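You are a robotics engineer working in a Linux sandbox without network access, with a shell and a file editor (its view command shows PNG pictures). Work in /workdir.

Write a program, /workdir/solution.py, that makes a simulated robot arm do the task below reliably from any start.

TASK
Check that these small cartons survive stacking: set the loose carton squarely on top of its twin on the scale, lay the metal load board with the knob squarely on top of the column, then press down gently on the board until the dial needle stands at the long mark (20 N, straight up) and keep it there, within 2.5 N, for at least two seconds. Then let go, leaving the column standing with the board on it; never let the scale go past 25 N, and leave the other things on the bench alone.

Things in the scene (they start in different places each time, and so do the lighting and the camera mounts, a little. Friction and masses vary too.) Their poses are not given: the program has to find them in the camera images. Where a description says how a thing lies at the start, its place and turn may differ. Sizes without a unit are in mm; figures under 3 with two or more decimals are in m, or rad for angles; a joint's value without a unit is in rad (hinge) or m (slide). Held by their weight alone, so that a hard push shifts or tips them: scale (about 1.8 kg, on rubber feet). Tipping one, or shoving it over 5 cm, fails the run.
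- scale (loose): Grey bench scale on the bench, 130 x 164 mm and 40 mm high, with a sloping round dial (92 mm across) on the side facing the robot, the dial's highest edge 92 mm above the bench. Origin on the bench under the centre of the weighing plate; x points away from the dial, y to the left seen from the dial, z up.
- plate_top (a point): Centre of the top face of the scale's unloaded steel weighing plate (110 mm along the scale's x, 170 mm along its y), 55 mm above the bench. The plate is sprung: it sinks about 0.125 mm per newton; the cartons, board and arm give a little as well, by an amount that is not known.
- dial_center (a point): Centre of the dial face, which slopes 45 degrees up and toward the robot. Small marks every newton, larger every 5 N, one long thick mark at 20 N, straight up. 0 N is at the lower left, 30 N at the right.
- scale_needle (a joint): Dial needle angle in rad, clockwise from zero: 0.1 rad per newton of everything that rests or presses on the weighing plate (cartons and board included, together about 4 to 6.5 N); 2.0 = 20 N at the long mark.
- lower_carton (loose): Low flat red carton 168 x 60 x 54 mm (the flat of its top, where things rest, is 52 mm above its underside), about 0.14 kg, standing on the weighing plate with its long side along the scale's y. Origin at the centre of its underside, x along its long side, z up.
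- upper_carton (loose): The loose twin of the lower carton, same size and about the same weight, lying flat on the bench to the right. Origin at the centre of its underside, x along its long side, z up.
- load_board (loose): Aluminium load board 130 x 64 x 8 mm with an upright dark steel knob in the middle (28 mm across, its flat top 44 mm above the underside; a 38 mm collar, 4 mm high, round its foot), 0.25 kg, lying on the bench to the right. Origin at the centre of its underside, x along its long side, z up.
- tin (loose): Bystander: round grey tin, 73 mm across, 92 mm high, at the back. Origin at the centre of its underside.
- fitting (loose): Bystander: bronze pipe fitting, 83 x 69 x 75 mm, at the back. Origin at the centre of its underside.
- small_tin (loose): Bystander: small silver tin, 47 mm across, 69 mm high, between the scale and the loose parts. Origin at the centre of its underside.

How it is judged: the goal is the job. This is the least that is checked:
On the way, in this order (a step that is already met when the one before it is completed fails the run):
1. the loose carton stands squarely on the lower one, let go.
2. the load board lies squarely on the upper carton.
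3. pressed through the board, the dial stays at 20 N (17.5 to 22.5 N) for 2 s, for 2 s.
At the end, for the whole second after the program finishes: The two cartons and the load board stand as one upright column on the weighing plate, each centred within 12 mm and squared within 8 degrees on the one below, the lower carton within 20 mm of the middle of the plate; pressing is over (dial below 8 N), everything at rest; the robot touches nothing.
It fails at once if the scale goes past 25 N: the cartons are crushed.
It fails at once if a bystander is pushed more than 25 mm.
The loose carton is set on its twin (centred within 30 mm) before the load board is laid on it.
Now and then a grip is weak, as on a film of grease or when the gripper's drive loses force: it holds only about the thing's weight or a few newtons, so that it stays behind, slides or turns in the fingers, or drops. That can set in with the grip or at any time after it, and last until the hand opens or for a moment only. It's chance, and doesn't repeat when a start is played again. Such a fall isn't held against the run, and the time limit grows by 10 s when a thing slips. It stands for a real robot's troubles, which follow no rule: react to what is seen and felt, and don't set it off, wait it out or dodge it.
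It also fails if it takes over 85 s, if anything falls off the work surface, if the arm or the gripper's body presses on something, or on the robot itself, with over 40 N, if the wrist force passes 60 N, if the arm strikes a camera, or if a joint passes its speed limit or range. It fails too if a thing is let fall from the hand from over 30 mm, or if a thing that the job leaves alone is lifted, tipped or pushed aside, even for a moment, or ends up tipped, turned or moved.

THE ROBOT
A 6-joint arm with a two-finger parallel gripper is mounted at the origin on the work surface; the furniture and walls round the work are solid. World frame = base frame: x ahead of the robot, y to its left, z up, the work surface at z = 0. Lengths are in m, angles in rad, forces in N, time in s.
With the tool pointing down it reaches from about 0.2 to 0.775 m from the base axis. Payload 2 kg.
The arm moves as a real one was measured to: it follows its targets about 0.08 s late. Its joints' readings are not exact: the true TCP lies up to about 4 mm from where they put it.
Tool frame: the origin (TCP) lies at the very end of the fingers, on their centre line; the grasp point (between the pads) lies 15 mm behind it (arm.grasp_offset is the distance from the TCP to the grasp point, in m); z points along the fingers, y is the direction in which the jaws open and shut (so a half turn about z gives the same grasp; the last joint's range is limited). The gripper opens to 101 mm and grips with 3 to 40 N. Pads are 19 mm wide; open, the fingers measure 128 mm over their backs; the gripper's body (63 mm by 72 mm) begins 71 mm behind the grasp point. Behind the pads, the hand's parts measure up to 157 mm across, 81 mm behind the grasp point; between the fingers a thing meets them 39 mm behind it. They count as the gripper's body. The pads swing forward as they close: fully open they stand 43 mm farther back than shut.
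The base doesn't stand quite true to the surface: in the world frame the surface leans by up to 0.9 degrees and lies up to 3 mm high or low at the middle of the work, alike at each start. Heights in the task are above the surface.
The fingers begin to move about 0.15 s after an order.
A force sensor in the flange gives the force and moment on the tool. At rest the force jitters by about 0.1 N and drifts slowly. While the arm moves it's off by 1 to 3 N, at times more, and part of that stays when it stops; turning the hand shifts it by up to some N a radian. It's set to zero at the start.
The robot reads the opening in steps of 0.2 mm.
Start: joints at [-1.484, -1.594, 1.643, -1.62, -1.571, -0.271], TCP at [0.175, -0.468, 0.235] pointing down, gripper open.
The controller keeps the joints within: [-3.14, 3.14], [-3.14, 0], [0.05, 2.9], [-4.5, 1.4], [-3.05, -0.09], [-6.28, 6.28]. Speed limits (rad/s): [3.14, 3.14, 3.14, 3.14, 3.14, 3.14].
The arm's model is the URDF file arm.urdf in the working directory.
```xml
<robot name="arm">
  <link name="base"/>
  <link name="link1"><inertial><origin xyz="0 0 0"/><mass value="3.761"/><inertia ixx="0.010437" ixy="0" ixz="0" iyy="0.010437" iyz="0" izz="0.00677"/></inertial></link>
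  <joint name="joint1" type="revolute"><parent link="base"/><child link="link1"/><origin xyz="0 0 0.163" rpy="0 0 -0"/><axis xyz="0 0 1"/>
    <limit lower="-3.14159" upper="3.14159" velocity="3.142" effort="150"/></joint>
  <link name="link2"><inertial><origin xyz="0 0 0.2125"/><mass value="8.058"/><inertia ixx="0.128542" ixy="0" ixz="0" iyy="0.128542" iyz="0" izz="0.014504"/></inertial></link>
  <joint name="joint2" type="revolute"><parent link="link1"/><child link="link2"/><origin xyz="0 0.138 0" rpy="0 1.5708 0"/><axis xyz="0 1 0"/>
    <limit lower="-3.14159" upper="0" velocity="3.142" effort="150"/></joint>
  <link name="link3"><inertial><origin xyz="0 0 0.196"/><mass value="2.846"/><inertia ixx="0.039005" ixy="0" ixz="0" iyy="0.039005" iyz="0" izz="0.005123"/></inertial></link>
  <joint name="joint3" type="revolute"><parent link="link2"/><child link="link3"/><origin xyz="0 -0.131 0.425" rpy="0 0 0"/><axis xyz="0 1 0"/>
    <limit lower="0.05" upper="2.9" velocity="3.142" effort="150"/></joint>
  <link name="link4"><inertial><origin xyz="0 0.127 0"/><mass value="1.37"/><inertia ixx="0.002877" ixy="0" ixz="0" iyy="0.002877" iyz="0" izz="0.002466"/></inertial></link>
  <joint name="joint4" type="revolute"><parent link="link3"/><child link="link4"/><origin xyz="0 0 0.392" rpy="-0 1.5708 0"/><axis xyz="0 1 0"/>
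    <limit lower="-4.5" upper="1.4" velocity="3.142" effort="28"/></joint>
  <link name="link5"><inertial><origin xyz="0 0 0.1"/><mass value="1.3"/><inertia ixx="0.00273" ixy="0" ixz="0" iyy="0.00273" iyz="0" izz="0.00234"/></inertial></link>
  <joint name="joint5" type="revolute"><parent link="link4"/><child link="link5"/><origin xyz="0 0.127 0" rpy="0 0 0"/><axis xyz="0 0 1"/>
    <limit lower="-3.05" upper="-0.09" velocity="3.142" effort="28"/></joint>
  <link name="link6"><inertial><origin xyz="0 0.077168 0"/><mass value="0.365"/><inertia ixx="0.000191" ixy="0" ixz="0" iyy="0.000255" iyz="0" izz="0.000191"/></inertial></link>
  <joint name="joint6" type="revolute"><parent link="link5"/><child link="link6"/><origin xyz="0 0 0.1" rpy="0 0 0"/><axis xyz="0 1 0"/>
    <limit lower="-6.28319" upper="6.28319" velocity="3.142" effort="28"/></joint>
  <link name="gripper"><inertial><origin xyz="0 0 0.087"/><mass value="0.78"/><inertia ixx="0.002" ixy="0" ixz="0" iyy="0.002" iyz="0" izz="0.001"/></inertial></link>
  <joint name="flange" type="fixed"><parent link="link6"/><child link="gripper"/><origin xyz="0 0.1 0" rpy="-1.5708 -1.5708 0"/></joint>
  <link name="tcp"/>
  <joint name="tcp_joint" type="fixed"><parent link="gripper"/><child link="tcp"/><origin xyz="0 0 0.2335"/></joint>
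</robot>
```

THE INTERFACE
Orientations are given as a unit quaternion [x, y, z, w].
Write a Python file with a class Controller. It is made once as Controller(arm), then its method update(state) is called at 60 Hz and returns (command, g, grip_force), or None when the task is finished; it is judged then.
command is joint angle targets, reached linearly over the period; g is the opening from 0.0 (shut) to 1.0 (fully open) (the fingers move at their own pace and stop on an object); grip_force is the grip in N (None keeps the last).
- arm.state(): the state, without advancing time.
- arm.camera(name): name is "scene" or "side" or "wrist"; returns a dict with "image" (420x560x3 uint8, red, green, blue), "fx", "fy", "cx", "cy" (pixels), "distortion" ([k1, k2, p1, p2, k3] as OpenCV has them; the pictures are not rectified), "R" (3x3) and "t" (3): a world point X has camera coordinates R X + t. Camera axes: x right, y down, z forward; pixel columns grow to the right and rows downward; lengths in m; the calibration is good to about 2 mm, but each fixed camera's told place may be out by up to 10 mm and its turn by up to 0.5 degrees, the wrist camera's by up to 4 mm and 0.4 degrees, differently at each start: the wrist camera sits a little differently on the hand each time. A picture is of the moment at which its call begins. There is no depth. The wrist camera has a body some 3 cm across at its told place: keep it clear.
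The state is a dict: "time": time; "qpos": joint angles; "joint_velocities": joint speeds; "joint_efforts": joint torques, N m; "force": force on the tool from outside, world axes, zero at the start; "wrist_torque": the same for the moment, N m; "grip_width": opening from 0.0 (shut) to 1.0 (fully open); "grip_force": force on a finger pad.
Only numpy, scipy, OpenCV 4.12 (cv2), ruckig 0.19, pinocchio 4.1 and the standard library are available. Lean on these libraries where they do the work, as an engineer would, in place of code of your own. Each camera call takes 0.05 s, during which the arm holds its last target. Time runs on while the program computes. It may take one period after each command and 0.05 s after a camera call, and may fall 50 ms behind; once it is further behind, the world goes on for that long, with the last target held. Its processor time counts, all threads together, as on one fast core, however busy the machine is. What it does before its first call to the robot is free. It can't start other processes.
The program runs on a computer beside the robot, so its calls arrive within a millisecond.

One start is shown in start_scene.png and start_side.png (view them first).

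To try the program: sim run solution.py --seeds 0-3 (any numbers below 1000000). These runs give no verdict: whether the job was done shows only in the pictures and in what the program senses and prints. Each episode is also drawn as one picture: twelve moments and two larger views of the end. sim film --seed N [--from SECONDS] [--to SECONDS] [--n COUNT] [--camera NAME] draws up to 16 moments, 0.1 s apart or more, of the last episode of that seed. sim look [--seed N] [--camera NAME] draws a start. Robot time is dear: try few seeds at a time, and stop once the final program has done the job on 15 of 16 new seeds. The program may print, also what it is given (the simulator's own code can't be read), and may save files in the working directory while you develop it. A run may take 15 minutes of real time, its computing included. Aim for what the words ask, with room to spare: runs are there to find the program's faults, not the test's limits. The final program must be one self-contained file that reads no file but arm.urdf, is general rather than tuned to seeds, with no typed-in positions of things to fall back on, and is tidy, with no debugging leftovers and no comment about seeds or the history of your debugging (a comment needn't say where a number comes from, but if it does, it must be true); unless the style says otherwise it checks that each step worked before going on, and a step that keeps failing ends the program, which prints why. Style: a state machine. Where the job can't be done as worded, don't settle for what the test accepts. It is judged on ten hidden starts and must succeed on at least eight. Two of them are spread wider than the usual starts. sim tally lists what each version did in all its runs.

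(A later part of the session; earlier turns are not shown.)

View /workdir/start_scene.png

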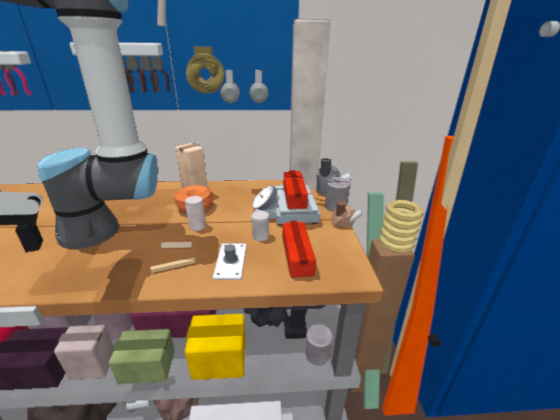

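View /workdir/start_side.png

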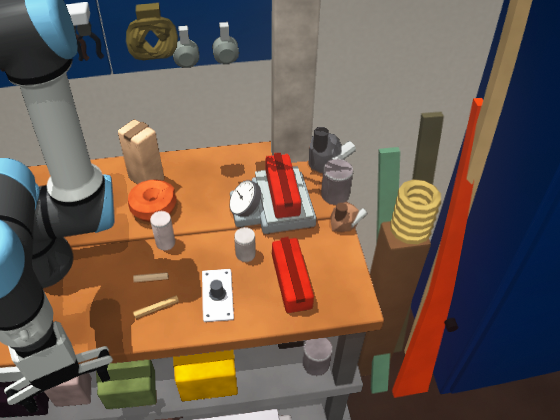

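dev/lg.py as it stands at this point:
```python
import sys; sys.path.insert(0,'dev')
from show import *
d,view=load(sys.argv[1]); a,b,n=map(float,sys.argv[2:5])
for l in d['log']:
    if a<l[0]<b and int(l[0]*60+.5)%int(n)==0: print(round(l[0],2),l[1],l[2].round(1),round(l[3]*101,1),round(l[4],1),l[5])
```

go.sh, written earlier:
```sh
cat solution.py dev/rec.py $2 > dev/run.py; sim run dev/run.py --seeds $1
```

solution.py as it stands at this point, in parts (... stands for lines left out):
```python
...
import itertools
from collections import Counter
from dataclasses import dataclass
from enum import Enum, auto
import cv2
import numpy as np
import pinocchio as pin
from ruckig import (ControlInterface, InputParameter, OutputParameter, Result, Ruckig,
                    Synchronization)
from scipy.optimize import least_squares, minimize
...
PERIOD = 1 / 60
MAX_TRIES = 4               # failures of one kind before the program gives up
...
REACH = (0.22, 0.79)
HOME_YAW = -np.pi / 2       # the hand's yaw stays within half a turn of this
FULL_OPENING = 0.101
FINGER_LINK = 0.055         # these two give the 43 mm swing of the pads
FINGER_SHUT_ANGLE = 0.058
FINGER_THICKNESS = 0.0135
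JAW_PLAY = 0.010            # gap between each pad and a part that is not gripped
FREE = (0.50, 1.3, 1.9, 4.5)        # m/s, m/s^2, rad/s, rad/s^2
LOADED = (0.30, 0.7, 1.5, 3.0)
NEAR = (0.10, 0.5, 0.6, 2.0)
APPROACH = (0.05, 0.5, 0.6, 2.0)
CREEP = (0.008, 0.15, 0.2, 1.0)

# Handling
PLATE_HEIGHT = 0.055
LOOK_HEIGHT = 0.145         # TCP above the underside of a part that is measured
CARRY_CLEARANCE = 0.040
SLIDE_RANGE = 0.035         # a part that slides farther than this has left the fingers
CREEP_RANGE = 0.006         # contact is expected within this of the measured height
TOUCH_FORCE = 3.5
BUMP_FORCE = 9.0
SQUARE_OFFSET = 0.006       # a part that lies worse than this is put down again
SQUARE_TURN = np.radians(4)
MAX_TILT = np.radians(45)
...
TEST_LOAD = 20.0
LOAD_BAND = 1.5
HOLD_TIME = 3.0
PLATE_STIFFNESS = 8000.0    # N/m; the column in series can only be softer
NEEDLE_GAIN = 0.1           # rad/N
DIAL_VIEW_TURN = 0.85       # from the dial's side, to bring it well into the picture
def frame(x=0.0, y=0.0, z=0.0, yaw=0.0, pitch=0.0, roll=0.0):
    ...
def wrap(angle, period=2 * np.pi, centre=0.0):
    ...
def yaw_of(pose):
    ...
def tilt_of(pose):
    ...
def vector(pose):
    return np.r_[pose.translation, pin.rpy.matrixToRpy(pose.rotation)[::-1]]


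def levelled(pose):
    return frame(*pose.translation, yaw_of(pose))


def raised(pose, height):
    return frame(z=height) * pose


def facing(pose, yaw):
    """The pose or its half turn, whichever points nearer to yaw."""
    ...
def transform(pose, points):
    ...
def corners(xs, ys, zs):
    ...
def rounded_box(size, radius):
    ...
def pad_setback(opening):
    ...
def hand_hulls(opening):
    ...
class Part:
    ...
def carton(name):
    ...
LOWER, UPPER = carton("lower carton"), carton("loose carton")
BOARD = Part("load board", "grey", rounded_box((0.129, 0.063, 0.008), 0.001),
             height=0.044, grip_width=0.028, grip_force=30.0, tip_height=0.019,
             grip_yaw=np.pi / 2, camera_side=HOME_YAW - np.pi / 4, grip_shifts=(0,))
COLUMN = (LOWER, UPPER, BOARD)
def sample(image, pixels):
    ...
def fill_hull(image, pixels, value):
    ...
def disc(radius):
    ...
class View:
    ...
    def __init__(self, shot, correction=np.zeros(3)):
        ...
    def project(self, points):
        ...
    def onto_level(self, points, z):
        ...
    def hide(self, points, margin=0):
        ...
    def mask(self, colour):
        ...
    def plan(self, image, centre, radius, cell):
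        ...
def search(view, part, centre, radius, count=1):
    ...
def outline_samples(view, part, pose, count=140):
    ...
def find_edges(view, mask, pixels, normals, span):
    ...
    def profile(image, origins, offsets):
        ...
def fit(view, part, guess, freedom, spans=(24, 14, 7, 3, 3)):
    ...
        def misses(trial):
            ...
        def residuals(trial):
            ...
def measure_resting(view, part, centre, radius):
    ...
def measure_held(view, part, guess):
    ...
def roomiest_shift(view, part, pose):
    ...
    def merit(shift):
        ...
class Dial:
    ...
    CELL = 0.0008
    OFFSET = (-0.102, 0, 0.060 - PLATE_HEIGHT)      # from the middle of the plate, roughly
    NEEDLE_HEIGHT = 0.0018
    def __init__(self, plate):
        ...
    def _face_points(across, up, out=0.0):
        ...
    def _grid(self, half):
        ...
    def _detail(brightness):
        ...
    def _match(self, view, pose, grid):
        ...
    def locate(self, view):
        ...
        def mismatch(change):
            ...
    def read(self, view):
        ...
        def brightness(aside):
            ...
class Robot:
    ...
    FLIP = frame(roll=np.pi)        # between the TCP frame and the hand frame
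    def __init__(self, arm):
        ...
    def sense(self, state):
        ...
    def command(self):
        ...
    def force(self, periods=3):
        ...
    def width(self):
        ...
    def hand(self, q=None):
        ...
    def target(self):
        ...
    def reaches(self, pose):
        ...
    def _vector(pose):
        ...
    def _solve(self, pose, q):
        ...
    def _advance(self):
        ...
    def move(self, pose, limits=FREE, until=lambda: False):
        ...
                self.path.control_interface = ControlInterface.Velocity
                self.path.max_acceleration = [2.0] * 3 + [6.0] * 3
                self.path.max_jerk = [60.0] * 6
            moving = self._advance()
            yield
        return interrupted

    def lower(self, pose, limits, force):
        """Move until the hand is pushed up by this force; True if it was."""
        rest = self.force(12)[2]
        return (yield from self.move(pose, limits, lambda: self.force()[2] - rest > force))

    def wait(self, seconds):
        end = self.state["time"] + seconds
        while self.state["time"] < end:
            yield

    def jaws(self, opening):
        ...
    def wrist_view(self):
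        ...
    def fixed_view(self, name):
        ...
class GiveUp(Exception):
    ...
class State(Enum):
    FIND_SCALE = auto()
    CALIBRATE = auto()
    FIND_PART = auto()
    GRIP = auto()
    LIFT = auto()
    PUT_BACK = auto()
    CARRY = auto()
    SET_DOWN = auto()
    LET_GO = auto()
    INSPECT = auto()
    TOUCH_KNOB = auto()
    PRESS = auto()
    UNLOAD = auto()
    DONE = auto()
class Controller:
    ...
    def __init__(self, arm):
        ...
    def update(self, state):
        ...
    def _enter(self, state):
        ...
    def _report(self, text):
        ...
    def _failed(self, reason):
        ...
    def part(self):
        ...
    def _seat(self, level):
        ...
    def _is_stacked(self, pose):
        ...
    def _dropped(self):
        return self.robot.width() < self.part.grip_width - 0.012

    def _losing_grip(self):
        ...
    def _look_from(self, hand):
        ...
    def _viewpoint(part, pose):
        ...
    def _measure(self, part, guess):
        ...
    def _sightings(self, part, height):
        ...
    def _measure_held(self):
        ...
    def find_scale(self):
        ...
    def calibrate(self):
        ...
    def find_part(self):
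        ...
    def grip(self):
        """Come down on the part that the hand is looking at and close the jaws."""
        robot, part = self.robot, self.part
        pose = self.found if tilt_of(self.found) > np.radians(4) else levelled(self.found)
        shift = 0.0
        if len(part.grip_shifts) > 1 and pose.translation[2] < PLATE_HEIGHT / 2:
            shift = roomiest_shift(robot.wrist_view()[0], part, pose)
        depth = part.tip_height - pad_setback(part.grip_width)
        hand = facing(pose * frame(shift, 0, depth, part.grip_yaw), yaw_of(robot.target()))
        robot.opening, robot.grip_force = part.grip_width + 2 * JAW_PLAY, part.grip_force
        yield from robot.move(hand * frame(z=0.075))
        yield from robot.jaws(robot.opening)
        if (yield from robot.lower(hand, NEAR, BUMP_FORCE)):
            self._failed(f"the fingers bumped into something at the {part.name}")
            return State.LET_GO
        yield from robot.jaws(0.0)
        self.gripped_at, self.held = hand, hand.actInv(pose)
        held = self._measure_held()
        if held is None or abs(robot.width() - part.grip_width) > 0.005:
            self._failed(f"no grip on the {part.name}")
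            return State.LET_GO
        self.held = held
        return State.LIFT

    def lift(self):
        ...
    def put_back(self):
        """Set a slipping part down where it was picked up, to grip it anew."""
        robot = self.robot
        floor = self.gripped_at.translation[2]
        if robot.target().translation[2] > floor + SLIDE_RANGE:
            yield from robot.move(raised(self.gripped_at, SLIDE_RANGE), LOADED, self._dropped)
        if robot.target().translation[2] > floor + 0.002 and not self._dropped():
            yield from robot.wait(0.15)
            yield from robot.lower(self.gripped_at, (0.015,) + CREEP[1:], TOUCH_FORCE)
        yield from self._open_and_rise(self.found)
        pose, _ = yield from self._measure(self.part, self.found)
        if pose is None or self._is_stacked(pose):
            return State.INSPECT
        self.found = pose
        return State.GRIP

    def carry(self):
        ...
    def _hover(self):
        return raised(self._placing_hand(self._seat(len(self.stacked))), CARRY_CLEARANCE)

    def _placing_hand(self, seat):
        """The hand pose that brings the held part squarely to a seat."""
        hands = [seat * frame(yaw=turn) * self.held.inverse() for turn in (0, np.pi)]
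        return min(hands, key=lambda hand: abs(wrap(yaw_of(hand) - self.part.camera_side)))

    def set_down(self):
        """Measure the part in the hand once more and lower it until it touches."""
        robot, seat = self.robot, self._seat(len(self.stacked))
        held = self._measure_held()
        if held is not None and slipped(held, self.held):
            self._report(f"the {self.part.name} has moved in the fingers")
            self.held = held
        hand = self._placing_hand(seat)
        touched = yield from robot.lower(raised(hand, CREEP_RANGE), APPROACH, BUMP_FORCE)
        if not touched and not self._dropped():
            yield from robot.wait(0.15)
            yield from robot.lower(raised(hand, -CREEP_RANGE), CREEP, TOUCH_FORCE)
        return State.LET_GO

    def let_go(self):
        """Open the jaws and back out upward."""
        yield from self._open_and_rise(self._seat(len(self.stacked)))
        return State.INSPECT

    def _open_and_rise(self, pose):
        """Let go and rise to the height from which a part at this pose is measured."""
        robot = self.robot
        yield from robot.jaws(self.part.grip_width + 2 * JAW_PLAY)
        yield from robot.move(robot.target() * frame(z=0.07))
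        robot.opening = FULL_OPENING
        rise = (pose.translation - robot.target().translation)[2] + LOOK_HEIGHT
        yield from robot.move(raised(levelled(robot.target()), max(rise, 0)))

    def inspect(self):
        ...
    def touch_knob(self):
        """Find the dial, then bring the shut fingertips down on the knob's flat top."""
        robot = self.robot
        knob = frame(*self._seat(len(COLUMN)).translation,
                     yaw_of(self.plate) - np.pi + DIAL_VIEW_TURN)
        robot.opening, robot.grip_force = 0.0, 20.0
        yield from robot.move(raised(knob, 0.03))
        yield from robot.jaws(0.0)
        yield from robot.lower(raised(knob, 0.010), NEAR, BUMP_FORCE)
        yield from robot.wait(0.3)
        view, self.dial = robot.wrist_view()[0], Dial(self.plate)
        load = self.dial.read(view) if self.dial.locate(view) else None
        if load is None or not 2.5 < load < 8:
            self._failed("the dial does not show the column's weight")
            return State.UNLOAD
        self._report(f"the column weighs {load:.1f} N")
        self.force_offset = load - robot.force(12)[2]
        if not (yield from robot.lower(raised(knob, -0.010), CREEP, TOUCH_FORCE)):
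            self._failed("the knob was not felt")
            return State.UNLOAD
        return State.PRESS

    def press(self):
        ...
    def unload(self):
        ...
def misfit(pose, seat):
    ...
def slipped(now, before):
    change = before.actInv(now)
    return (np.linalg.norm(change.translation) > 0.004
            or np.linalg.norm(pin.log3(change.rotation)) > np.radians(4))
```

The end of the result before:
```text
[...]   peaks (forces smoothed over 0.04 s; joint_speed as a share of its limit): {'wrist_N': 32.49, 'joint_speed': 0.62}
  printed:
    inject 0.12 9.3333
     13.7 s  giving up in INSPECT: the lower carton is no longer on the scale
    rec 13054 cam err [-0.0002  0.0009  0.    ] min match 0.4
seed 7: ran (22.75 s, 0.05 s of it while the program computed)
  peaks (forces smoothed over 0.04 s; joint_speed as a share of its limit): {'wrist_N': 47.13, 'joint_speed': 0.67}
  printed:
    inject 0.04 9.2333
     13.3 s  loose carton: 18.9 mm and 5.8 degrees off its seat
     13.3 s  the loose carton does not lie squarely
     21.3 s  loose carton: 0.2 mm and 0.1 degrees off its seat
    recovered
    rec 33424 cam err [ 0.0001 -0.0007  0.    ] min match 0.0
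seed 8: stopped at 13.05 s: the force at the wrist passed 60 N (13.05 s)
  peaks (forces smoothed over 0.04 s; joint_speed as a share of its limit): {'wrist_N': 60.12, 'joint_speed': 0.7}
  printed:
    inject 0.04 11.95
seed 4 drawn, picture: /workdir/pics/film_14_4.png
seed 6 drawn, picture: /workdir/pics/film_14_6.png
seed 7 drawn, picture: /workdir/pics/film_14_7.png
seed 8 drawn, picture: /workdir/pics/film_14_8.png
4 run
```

```bash
cd /workdir; python dev/lg.py 33424 9.1 11.5 3;  python dev/lg.py 13054 9.2 11.5 4; python -c "
import cv2,numpy as np
cv2.imwrite('m.png',np.vstack([cv2.imread(f'pics/film_14_{s}.png')[675:] for s in (4,6,8)]))"; sim film --seed 8 --from 11.8 --to 13.1 --n 12 --camera side
```

View /workdir/m.png

```text
9.15 CARRY [ 1.9 -3.2 -2.4] 59.8 22.0 [ 0.4742  0.0167  0.1577 -2.2223 -0.0041 -0.0001]
9.2 CARRY [ 0.9 -3.  -3.2] 59.8 22.0 [ 0.4808  0.0293  0.1577 -2.1476 -0.0047 -0.0001]
9.25 CARRY [-0.1 -1.8 -3.3] 59.8 22.0 [ 0.4874  0.0417  0.1577 -2.0742 -0.0052 -0.0001]
9.3 CARRY [ 0.2 -2.  -2. ] 59.8 22.0 [ 0.4936  0.0535  0.1576 -2.0043 -0.0057 -0.0002]
9.35 CARRY [ 0.6 -1.8 -2.2] 59.8 22.0 [ 0.4993  0.0643  0.1576 -1.9405 -0.0061 -0.0002]
9.4 CARRY [ 0.  -1.3 -0.1] 60.9 0.0 [ 0.5043  0.074   0.1576 -1.8835 -0.0066 -0.0002]
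9.45 CARRY [-1.1 -1.7  0.1] 65.6 0.0 [ 0.5088  0.0824  0.1576 -1.8339 -0.0069  0.0001]
9.5 CARRY [ 0.1 -2.   0.4] 65.9 0.0 [ 0.5126  0.0895  0.1577 -1.7918 -0.0072  0.0001]
9.55 CARRY [1.1 0.1 0.3] 65.9 0.0 [ 0.5156  0.0953  0.1576 -1.7571 -0.0076  0.0001]
9.6 CARRY [-0.1  0.3  0.9] 65.9 0.0 [ 0.5181  0.0999  0.1576 -1.73   -0.0077  0.0001]
9.65 CARRY [ 0.  -1.   0.3] 65.9 0.0 [ 0.5198  0.1033  0.1576 -1.7104 -0.0079  0.0001]
9.7 CARRY [ 0.3 -1.2  0.2] 65.9 0.0 [ 0.5209  0.1053  0.1577 -1.6981 -0.008   0.0003]
9.75 CARRY [ 0.  -1.3 -0.2] 65.9 0.0 [ 0.5214  0.1063  0.1577 -1.6919 -0.008   0.0002]
9.8 CARRY [ 0.  -1.7 -0.1] 65.9 0.0 [ 0.5216  0.1067  0.1576 -1.6896 -0.0081  0.0002]
9.85 SET_DOWN [ 0.3 -1.8 -0.1] 64.8 0.0 [ 0.5217  0.1068  0.1577 -1.6889 -0.0081  0.0002]
9.95 SET_DOWN [ 0.1 -1.8  0. ] 52.4 0.0 [ 0.5217  0.1068  0.1577 -1.6887 -0.0081  0.0002]
10.0 SET_DOWN [ 0.1 -1.6 -0. ] 46.2 0.0 [ 0.5217  0.1068  0.1576 -1.6886 -0.0081  0.0003]
10.05 SET_DOWN [ 0.4 -1.5  0.2] 39.8 0.0 [ 0.5218  0.1068  0.1573 -1.6887 -0.0081  0.0004]
10.1 SET_DOWN [-0.3 -1.3  0.2] 33.5 0.0 [ 0.5218  0.1068  0.1563 -1.6886 -0.0081  0.0006]
10.15 SET_DOWN [-0.  -1.6 -0.3] 27.1 0.0 [ 0.5218  0.1068  0.1544 -1.6886 -0.0081  0.0005]
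10.2 SET_DOWN [ 8.1 -2.5 15.5] 20.9 7.9 [ 0.5227  0.1067  0.1528 -1.6887 -0.0079  0.0034]
10.25 SET_DOWN [13.6 -2.3 28.9] 14.9 14.2 [ 0.5244  0.1065  0.1519 -1.6889 -0.0077  0.0088]
10.3 LET_GO [17.4 -2.6 39. ] 8.7 19.0 [ 0.5257  0.1063  0.1515 -1.6891 -0.0075  0.0134]
10.35 LET_GO [18.7 -3.  44.1] 2.3 21.7 [ 0.5266  0.1062  0.1517 -1.6892 -0.0073  0.0164]
10.4 LET_GO [17.4 -3.4 44.4] 0.8 21.4 [ 0.527   0.1062  0.152  -1.6892 -0.0072  0.0178]
10.45 LET_GO [15.8 -2.6 40.1] 4.1 19.5 [ 0.5268  0.1062  0.152  -1.6892 -0.0072  0.0176]
10.5 LET_GO [13.9 -2.5 35.1] 10.2 17.3 [ 0.5263  0.1062  0.1515 -1.6892 -0.0073  0.0159]
10.55 LET_GO [ 9.4 -2.4 32.9] 16.1 16.2 [ 0.5256  0.1063  0.151  -1.6891 -0.0073  0.0136]
10.6 LET_GO [ 7.6 -2.3 30.3] 21.9 15.0 [ 0.5249  0.1064  0.1504 -1.6891 -0.0075  0.0114]
10.65 LET_GO [ 6.4 -1.9 27.1] 28.4 13.1 [ 0.5245  0.1065  0.15   -1.689  -0.0076  0.0101]
10.7 LET_GO [ 4.8 -1.8 21.7] 35.0 10.8 [ 0.524   0.1065  0.1495 -1.689  -0.0076  0.0084]
10.75 LET_GO [ 3.2 -1.9 15.1] 41.6 7.5 [ 0.5235  0.1066  0.149  -1.6889 -0.0077  0.0066]
10.8 LET_GO [ 2.3 -1.5  7.1] 48.2 3.0 [ 0.5229  0.1067  0.1483 -1.6888 -0.0078  0.0045]
10.85 LET_GO [ 0.5 -0.9  1.2] 54.5 0.2 [ 0.5221  0.1067  0.1475 -1.6887 -0.008   0.0021]
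10.9 LET_GO [ 0.6 -1.   0.6] 60.9 0.0 [ 0.5218  0.1067  0.147  -1.6887 -0.0081  0.0007]
10.95 LET_GO [ 0.7 -1.   0.6] 67.3 0.0 [ 0.5217  0.1067  0.1469 -1.6887 -0.0081  0.0003]
11.0 LET_GO [ 0.9 -0.7  0.5] 73.7 0.0 [ 0.5217  0.1067  0.1469 -1.6887 -0.0081  0.0003]
11.05 LET_GO [ 0.9 -0.8  0.7] 79.3 0.0 [ 0.5217  0.1067  0.1468 -1.6887 -0.0081  0.0003]
11.1 LET_GO [ 0.8 -0.8  0.5] 80.1 0.0 [ 0.5217  0.1068  0.1469 -1.6886 -0.0081  0.0003]
11.15 LET_GO [ 0.8 -0.9  0.6] 80.1 0.0 [ 0.5217  0.1068  0.1468 -1.6887 -0.0081  0.0002]
11.2 LET_GO [ 0.7 -1.   0.4] 80.1 0.0 [ 0.5217  0.1068  0.1469 -1.6887 -0.0081  0.0003]
11.25 LET_GO [ 0.7 -0.8  0.3] 80.1 0.0 [ 0.5217  0.1067  0.1468 -1.6887 -0.0081  0.0002]
11.3 LET_GO [ 0.6 -1.   0.2] 80.1 0.0 [ 0.5217  0.1068  0.1469 -1.6886 -0.0081  0.0002]
11.35 LET_GO [ 0.8 -1.4 -0.3] 80.1 0.0 [ 0.5216  0.1068  0.1474 -1.6887 -0.0082 -0.0001]
11.4 LET_GO [ 0.5 -1.4 -1.8] 80.1 0.0 [ 0.5215  0.1068  0.1494 -1.6887 -0.0082 -0.0007]
11.45 LET_GO [ 0.4 -1.3 -1.6] 80.1 0.0 [ 0.5214  0.1068  0.154  -1.6887 -0.0082 -0.0011]
9.27 CARRY [ 2.2 -3.5 -3. ] 59.8 22.5 [ 0.6121 -0.0401  0.1594 -1.9019 -0.0034 -0.0006]
9.33 CARRY [ 4.1 -2.8 -2.1] 59.8 22.5 [ 0.6021 -0.0201  0.1594 -1.8298 -0.0041 -0.0006]
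9.4 CARRY [ 3.5 -1.7 -2.4] 59.8 22.5 [ 0.5921 -0.0001  0.1595 -1.7575 -0.0047 -0.0006]
9.47 CARRY [ 1.5 -1.3 -1.4] 59.8 22.5 [ 0.5821  0.02    0.1595 -1.6853 -0.0054 -0.0006]
9.53 CARRY [ 1.1 -1.4  1.7] 64.8 0.0 [ 0.5722  0.0399  0.1595 -1.6132 -0.0061 -0.0004]
9.6 CARRY [ 0.4 -0.5  0.7] 65.9 0.0 [ 0.5626  0.0592  0.1596 -1.5437 -0.0068 -0.0001]
9.67 CARRY [ 1.1 -0.1 -0.4] 65.9 0.0 [ 0.5539  0.0765  0.1597 -1.4811 -0.0073 -0.0001]
9.73 CARRY [-1.2  0.4 -0.1] 65.9 0.0 [ 0.5466  0.091   0.1597 -1.4289 -0.0079  0.    ]
9.8 CARRY [0.7 0.2 1.2] 65.9 0.0 [ 0.5408  0.1024  0.1597 -1.3876 -0.0082 -0.    ]
9.87 CARRY [-0.4  0.8 -0.5] 65.9 0.0 [ 0.5367  0.1107  0.1597 -1.3575 -0.0085 -0.0001]
9.93 CARRY [-0.6  0.5  0.5] 65.9 0.0 [ 0.5341  0.1159  0.1597 -1.3387 -0.0087 -0.    ]
10.0 CARRY [ 0.1  0.4 -0.5] 58.8 0.0 [ 0.5328  0.1183  0.1597 -1.33   -0.0088 -0.0001]
10.07 CARRY [0.3 0.3 0.2] 50.3 0.0 [ 0.5325  0.1189  0.1596 -1.3276 -0.0089 -0.0001]
10.2 SET_DOWN [ 0.3 -0.   0.4] 33.5 0.0 [ 0.5325  0.1189  0.1596 -1.3271 -0.0089 -0.0002]
10.27 SET_DOWN [0.4 0.1 0.3] 24.9 0.0 [ 0.5325  0.1189  0.1595 -1.3272 -0.0089 -0.0002]
10.33 SET_DOWN [ 0.2 -0.3  0.5] 16.4 0.0 [ 0.5326  0.1189  0.1586 -1.3271 -0.009   0.0001]
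10.4 SET_DOWN [-0.6 -0.4  0.5] 7.9 0.0 [ 0.5326  0.1189  0.1563 -1.3272 -0.0089  0.0001]
10.47 SET_DOWN [ 4.   4.7 18. ] 0.6 8.7 [ 0.5335  0.1192  0.1541 -1.3271 -0.0089  0.0034]
10.53 LET_GO [ 4.2  4.4 28.4] 0.2 14.2 [ 0.5344  0.1194  0.1523 -1.3269 -0.0095  0.0067]
10.6 LET_GO [ 3.   3.9 32.3] 0.2 15.8 [ 0.5348  0.1194  0.1518 -1.3269 -0.0099  0.0082]
10.67 LET_GO [ 2.6  3.9 32.2] 0.2 15.7 [ 0.5349  0.1194  0.1518 -1.3269 -0.0101  0.0087]
10.73 LET_GO [-7.2  0.2 31.7] 7.0 16.0 [ 0.5343  0.1191  0.1516 -1.327  -0.0104  0.0069]
10.8 LET_GO [-6.6  0.2 32.1] 15.9 15.8 [ 0.5339  0.119   0.1514 -1.327  -0.0104  0.0058]
10.87 LET_GO [-4.9  0.2 29.2] 24.4 14.2 [ 0.5339  0.119   0.1513 -1.3271 -0.0104  0.0059]
10.93 LET_GO [-3.6 -0.3 23.9] 33.1 11.6 [ 0.5339  0.119   0.1511 -1.3271 -0.0103  0.0056]
11.0 LET_GO [-1.8 -0.6 17.4] 41.4 8.2 [ 0.5337  0.1189  0.1507 -1.3272 -0.0101  0.0046]
11.07 LET_GO [-0.9 -1.   8.8] 49.9 4.1 [ 0.5333  0.1189  0.1501 -1.3272 -0.0098  0.0031]
11.13 LET_GO [ 0.1 -0.5  0.7] 58.4 0.0 [ 0.5328  0.1188  0.1493 -1.3272 -0.0093  0.001 ]
11.2 LET_GO [ 0.9 -0.4  0.7] 66.9 0.0 [ 0.5325  0.1189  0.1488 -1.3272 -0.0089 -0.    ]
11.27 LET_GO [ 0.6 -0.6  0.9] 75.2 0.0 [ 0.5325  0.1189  0.1487 -1.3272 -0.0089 -0.0002]
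11.33 LET_GO [ 0.7 -0.3  0.5] 79.9 0.0 [ 0.5325  0.1189  0.1488 -1.3272 -0.0089 -0.0002]
11.4 LET_GO [ 0.6 -0.4  0.6] 80.1 0.0 [ 0.5325  0.1189  0.1487 -1.3271 -0.0088 -0.0002]
11.47 LET_GO [ 0.6 -0.3  0.7] 80.1 0.0 [ 0.5325  0.1189  0.1487 -1.3272 -0.0089 -0.0002]
picture: /workdir/pics/part_0_8.png
```

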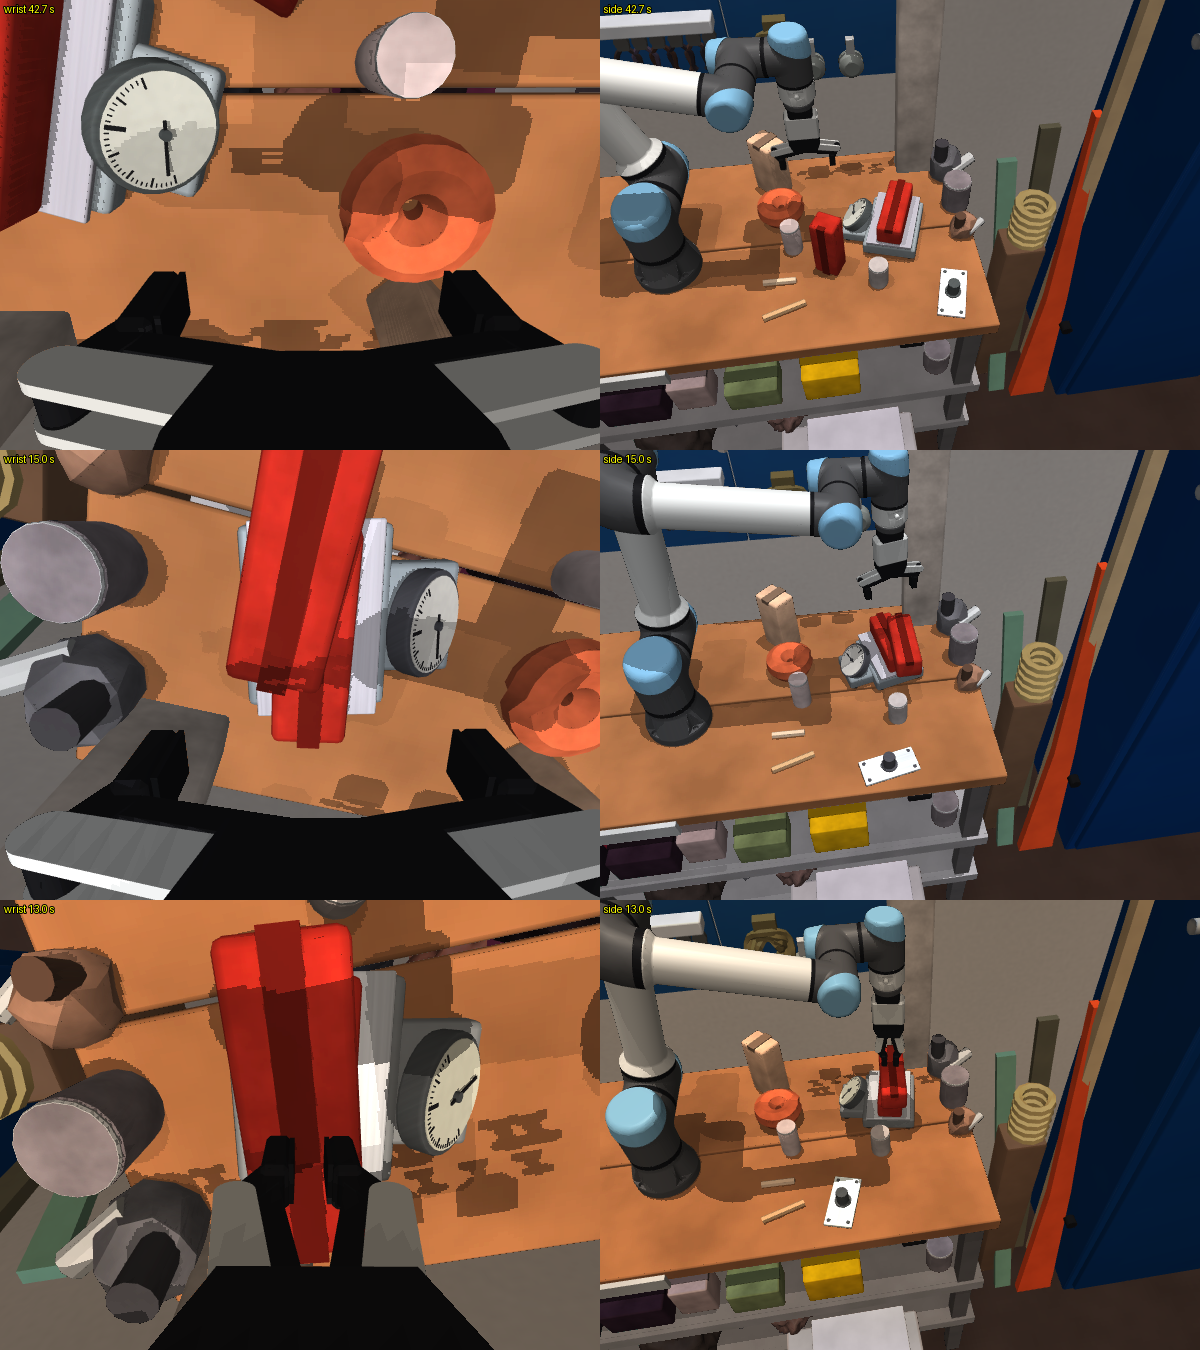

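```bash
cd /workdir; python - <<'E'
exec(open('dev/ed.py').read())
rep("APPROACH = (0.05, 0.5, 0.6, 2.0)\n","GUARDED = (0.016, 0.2, 0.4, 1.5)    # slow enough to stop far short of the scale's limit\n")
rep("CARRY_CLEARANCE = 0.040","CARRY_CLEARANCE = 0.045")
rep("FREE = (","SQUEEZE = 0.010             # ordered closure past a part's width, so empty jaws stop early\nFREE = (")
rep("yield from robot.jaws(0.0)\n        self.gripped_at","yield from robot.jaws(part.grip_width - SQUEEZE)\n        self.gripped_at")
rep("self.part.grip_width - 0.012","self.part.grip_width - 0.6 * SQUEEZE")
rep("(0.015,) + CREEP[1:]","GUARDED")
rep('''    def lower(self, pose, limits, force):
        """Move until the hand is pushed up by this force; True if it was."""
        rest = self.force(12)[2]
        return (yield from self.move(pose, limits, lambda: self.force()[2] - rest > force))
''','''    def lower(self, pose, limits, force, until=lambda: False):
        """Move until the hand is pushed up by this force; True if it stopped early."""
        rest = self.force(12)[2]
        return (yield from self.move(pose, limits,
                                     lambda: self.force()[2] - rest > force or until()))
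''')
between("    def set_down","    def let_go",'''    def set_down(self):
        """Lower the part until it rests on its seat, following any slip in the fingers."""
        robot, seat = self.robot, self._seat(len(self.stacked))
        touched, start_force = False, robot.force(12)[2]
        for _ in range(MAX_TRIES):
            held = self._measure_held()
            if self._dropped():
                self._failed(f"the {self.part.name} was dropped")
                return State.LET_GO
            if held is not None and slipped(held, self.held):
                self._report(f"the {self.part.name} has moved in the fingers")
                self.held = held
            hand = self._placing_hand(seat)
            gap = (robot.target().translation - hand.translation)[2]
            if touched and (gap < CREEP_RANGE or robot.force()[2] - start_force > 1.5 * TOUCH_FORCE):
                return State.LET_GO
            touched = yield from robot.lower(raised(hand, -CREEP_RANGE), GUARDED, TOUCH_FORCE,
                                             self._dropped)
            if not touched:
                return State.LET_GO
        raise GiveUp(f"the {self.part.name} does not come down on its seat")

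''')
rep('''        if (yield from robot.lower(hand, NEAR, BUMP_FORCE)):''','''        if (yield from robot.lower(hand, NEAR if on_bench else GUARDED, BUMP_FORCE)):''')
between("        pose = self.found if tilt_of","        depth = part.tip",'''        pose = trued(self.found)
        on_bench = pose.translation[2] < 0.015 and tilt_of(pose) < 0.01
        shift = roomiest_shift(robot.wrist_view()[0], part, pose) if on_bench else 0.0
''')
rep("yield from robot.move(hand * frame(z=0.075))","yield from robot.move(hand * frame(z=0.06))")
rep("        self.held = held\n        return State.LIFT","        self.held = trued(held)\n        return State.LIFT")
rep("def raised(pose",'''def trued(pose):
    """The pose without a tilt that is too small to be more than measuring error."""
    return pose if tilt_of(pose) > np.radians(3) else levelled(pose)


def raised(pose''')
rep("> np.radians(4))","> np.radians(5))")
E
cat >> dev/rec.py <<'E'
def _events(log):
    t0=None
    for i,l in enumerate(log):
        if l[1]=='LIFT' and log[i-1][1]!='LIFT': t0=l[0]; low=False; f0=l[4]
        if l[1] in('LIFT','CARRY','SET_DOWN','PUT_BACK') and t0:
            if (l[4]<14)!=low: low=not low; print('  padforce','LOW' if low else 'ok',round(l[0],2),'+%.2f'%(l[0]-t0),l[1],round(l[4],1),round(l[3]*101,1))
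_Q=Controller
class Controller(_Q):
    def update(s,st):
        r=super().update(st)
        if r is None:
            _events(s.log)
            for n in('SET_DOWN','PRESS'):
                F=[l[2][2] for l in s.log if l[1]==n]
        return r
E
sh dev/go.sh 4,8,9,10,11,12,13,14
```

```text
seed 4: ran (42.43 s, 0.17 s of it while the program computed)
  peaks (forces smoothed over 0.04 s; joint_speed as a share of its limit): {'wrist_N': 14.79, 'joint_speed': 0.68}
  printed:
     16.6 s  loose carton: 0.3 mm and 0.2 degrees off its seat
     28.6 s  load board: 0.5 mm and 0.5 degrees off its seat
     30.8 s  the column weighs 5.1 N
     37.0 s  held 19.0 to 19.8 N for 3.1 s
     41.0 s  load board: 0.5 mm and 0.5 degrees off its seat
     41.0 s  DONE
    rec 49734 cam err [-0.0005 -0.0005  0.    ] min match 0.87
seed 8: ran (44.76 s, 0.21 s of it while the program computed)
  peaks (forces smoothed over 0.04 s; joint_speed as a share of its limit): {'wrist_N': 14.65, 'joint_speed': 0.7}
  printed:
     15.3 s  the loose carton has moved in the fingers
     17.4 s  loose carton: 0.5 mm and 0.3 degrees off its seat
     30.2 s  load board: 0.7 mm and 0.2 degrees off its seat
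     32.4 s  the column weighs 5.2 N
     39.3 s  held 18.8 to 19.8 N for 3.1 s
     43.3 s  load board: 0.7 mm and 0.2 degrees off its seat
     43.3 s  DONE
    rec 20752 cam err [ 0.0008 -0.0008  0.    ] min match 0.82
      padforce LOW 11.12 +1.42 CARRY 13.9 59.9
      padforce ok 11.16 +1.45 CARRY 28.3 59.6
seed 9: ran (48.49 s, 0.19 s of it while the program computed)
  peaks (forces smoothed over 0.04 s; joint_speed as a share of its limit): {'wrist_N': 15.02, 'joint_speed': 0.68}
  printed:
     16.0 s  loose carton: 1.0 mm and 0.1 degrees off its seat
     21.5 s  the grip on the load board gave way
     34.0 s  load board: 1.2 mm and 0.0 degrees off its seat
     36.2 s  the column weighs 5.0 N
     43.0 s  held 18.7 to 19.8 N for 3.1 s
     47.0 s  load board: 1.2 mm and 0.0 degrees off its seat
     47.0 s  DONE
    rec 69643 cam err [-0.0014  0.0018  0.    ] min match 0.8
      padforce LOW 21.4 +0.90 LIFT 0.0 25.1
seed 10: ran (42.63 s, 0.06 s of it while the program computed)
  peaks (forces smoothed over 0.04 s; joint_speed as a share of its limit): {'wrist_N': 15.13, 'joint_speed': 0.69}
  printed:
     17.0 s  loose carton: 0.4 mm and 0.0 degrees off its seat
     28.6 s  load board: 1.2 mm and 0.2 degrees off its seat
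     30.8 s  the column weighs 5.1 N
     37.2 s  held 18.8 to 19.8 N for 3.1 s
     41.3 s  load board: 1.2 mm and 0.2 degrees off its seat
     41.3 s  DONE
    rec 4553 cam err [ 0.0021 -0.0031  0.    ] min match 0.87
      padforce LOW 10.62 +1.53 CARRY 13.1 59.9
      padforce ok 10.67 +1.58 CARRY 27.7 59.6
seed 11: ran (41.56 s, 0.06 s of it while the program computed)
  peaks (forces smoothed over 0.04 s; joint_speed as a share of its limit): {'wrist_N': 14.79, 'joint_speed': 0.77}
  printed:
     15.6 s  loose carton: 0.6 mm and 0.4 degrees off its seat
     27.5 s  load board: 0.6 mm and 0.1 degrees off its seat
     29.7 s  the column weighs 5.1 N
     36.1 s  held 19.1 to 19.8 N for 3.0 s
     40.2 s  load board: 0.6 mm and 0.0 degrees off its seat
     40.2 s  DONE
    rec 80000 cam err [0.0028 0.0023 0.    ] min match 0.91
seed 12: ran (43.39 s, 0.12 s of it while the program computed)
  peaks (forces smoothed over 0.04 s; joint_speed as a share of its limit): {'wrist_N': 14.97, 'joint_speed': 0.68}
  printed:
     16.4 s  loose carton: 0.2 mm and 0.2 degrees off its seat
     28.7 s  load board: 1.4 mm and 0.0 degrees off its seat
     30.9 s  the column weighs 5.1 N
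     37.9 s  held 19.0 to 19.8 N for 3.0 s
     42.0 s  load board: 1.3 mm and 0.0 degrees off its seat
     42.0 s  DONE
    rec 10258 cam err [-0.0017 -0.0008  0.    ] min match 0.94
seed 13: ran (42.14 s, 0.16 s of it while the program computed)
  peaks (forces smoothed over 0.04 s; joint_speed as a share of its limit): {'wrist_N': 15.07, 'joint_speed': 0.6}
  printed:
     15.1 s  loose carton: 0.7 mm and 0.1 degrees off its seat
     27.6 s  load board: 1.2 mm and 0.0 degrees off its seat
     29.8 s  the column weighs 4.9 N
     36.7 s  held 18.7 to 19.8 N for 3.1 s
     40.7 s  load board: 1.2 mm and 0.0 degrees off its seat
     40.7 s  DONE
    rec 5927 cam err [-0.0013  0.0026  0.    ] min match 0.91
seed 14: ran (42.43 s, 0.12 s of it while the program computed)
  peaks (forces smoothed over 0.04 s; joint_speed as a share of its limit): {'wrist_N': 14.62, 'joint_speed': 0.77}
  printed:
     16.1 s  loose carton: 1.3 mm and 0.3 degrees off its seat
     28.2 s  load board: 0.7 mm and 0.1 degrees off its seat
     30.4 s  the column weighs 5.4 N
     37.0 s  held 19.0 to 19.8 N for 3.0 s
     41.1 s  load board: 0.7 mm and 0.1 degrees off its seat
     41.1 s  DONE
    rec 14588 cam err [0.0008 0.0006 0.    ] min match 0.81
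seed 4 drawn, picture: /workdir/pics/film_22_4.png
seed 8 drawn, picture: /workdir/pics/film_22_8.png
seed 9 drawn, picture: /workdir/pics/film_22_9.png
seed 10 drawn, picture: /workdir/pics/film_22_10.png
seed 11 drawn, picture: /workdir/pics/film_22_11.png
seed 12 drawn, picture: /workdir/pics/film_22_12.png
seed 13 drawn, picture: /workdir/pics/film_22_13.png
seed 14 drawn, picture: /workdir/pics/film_22_14.png
8 run
```

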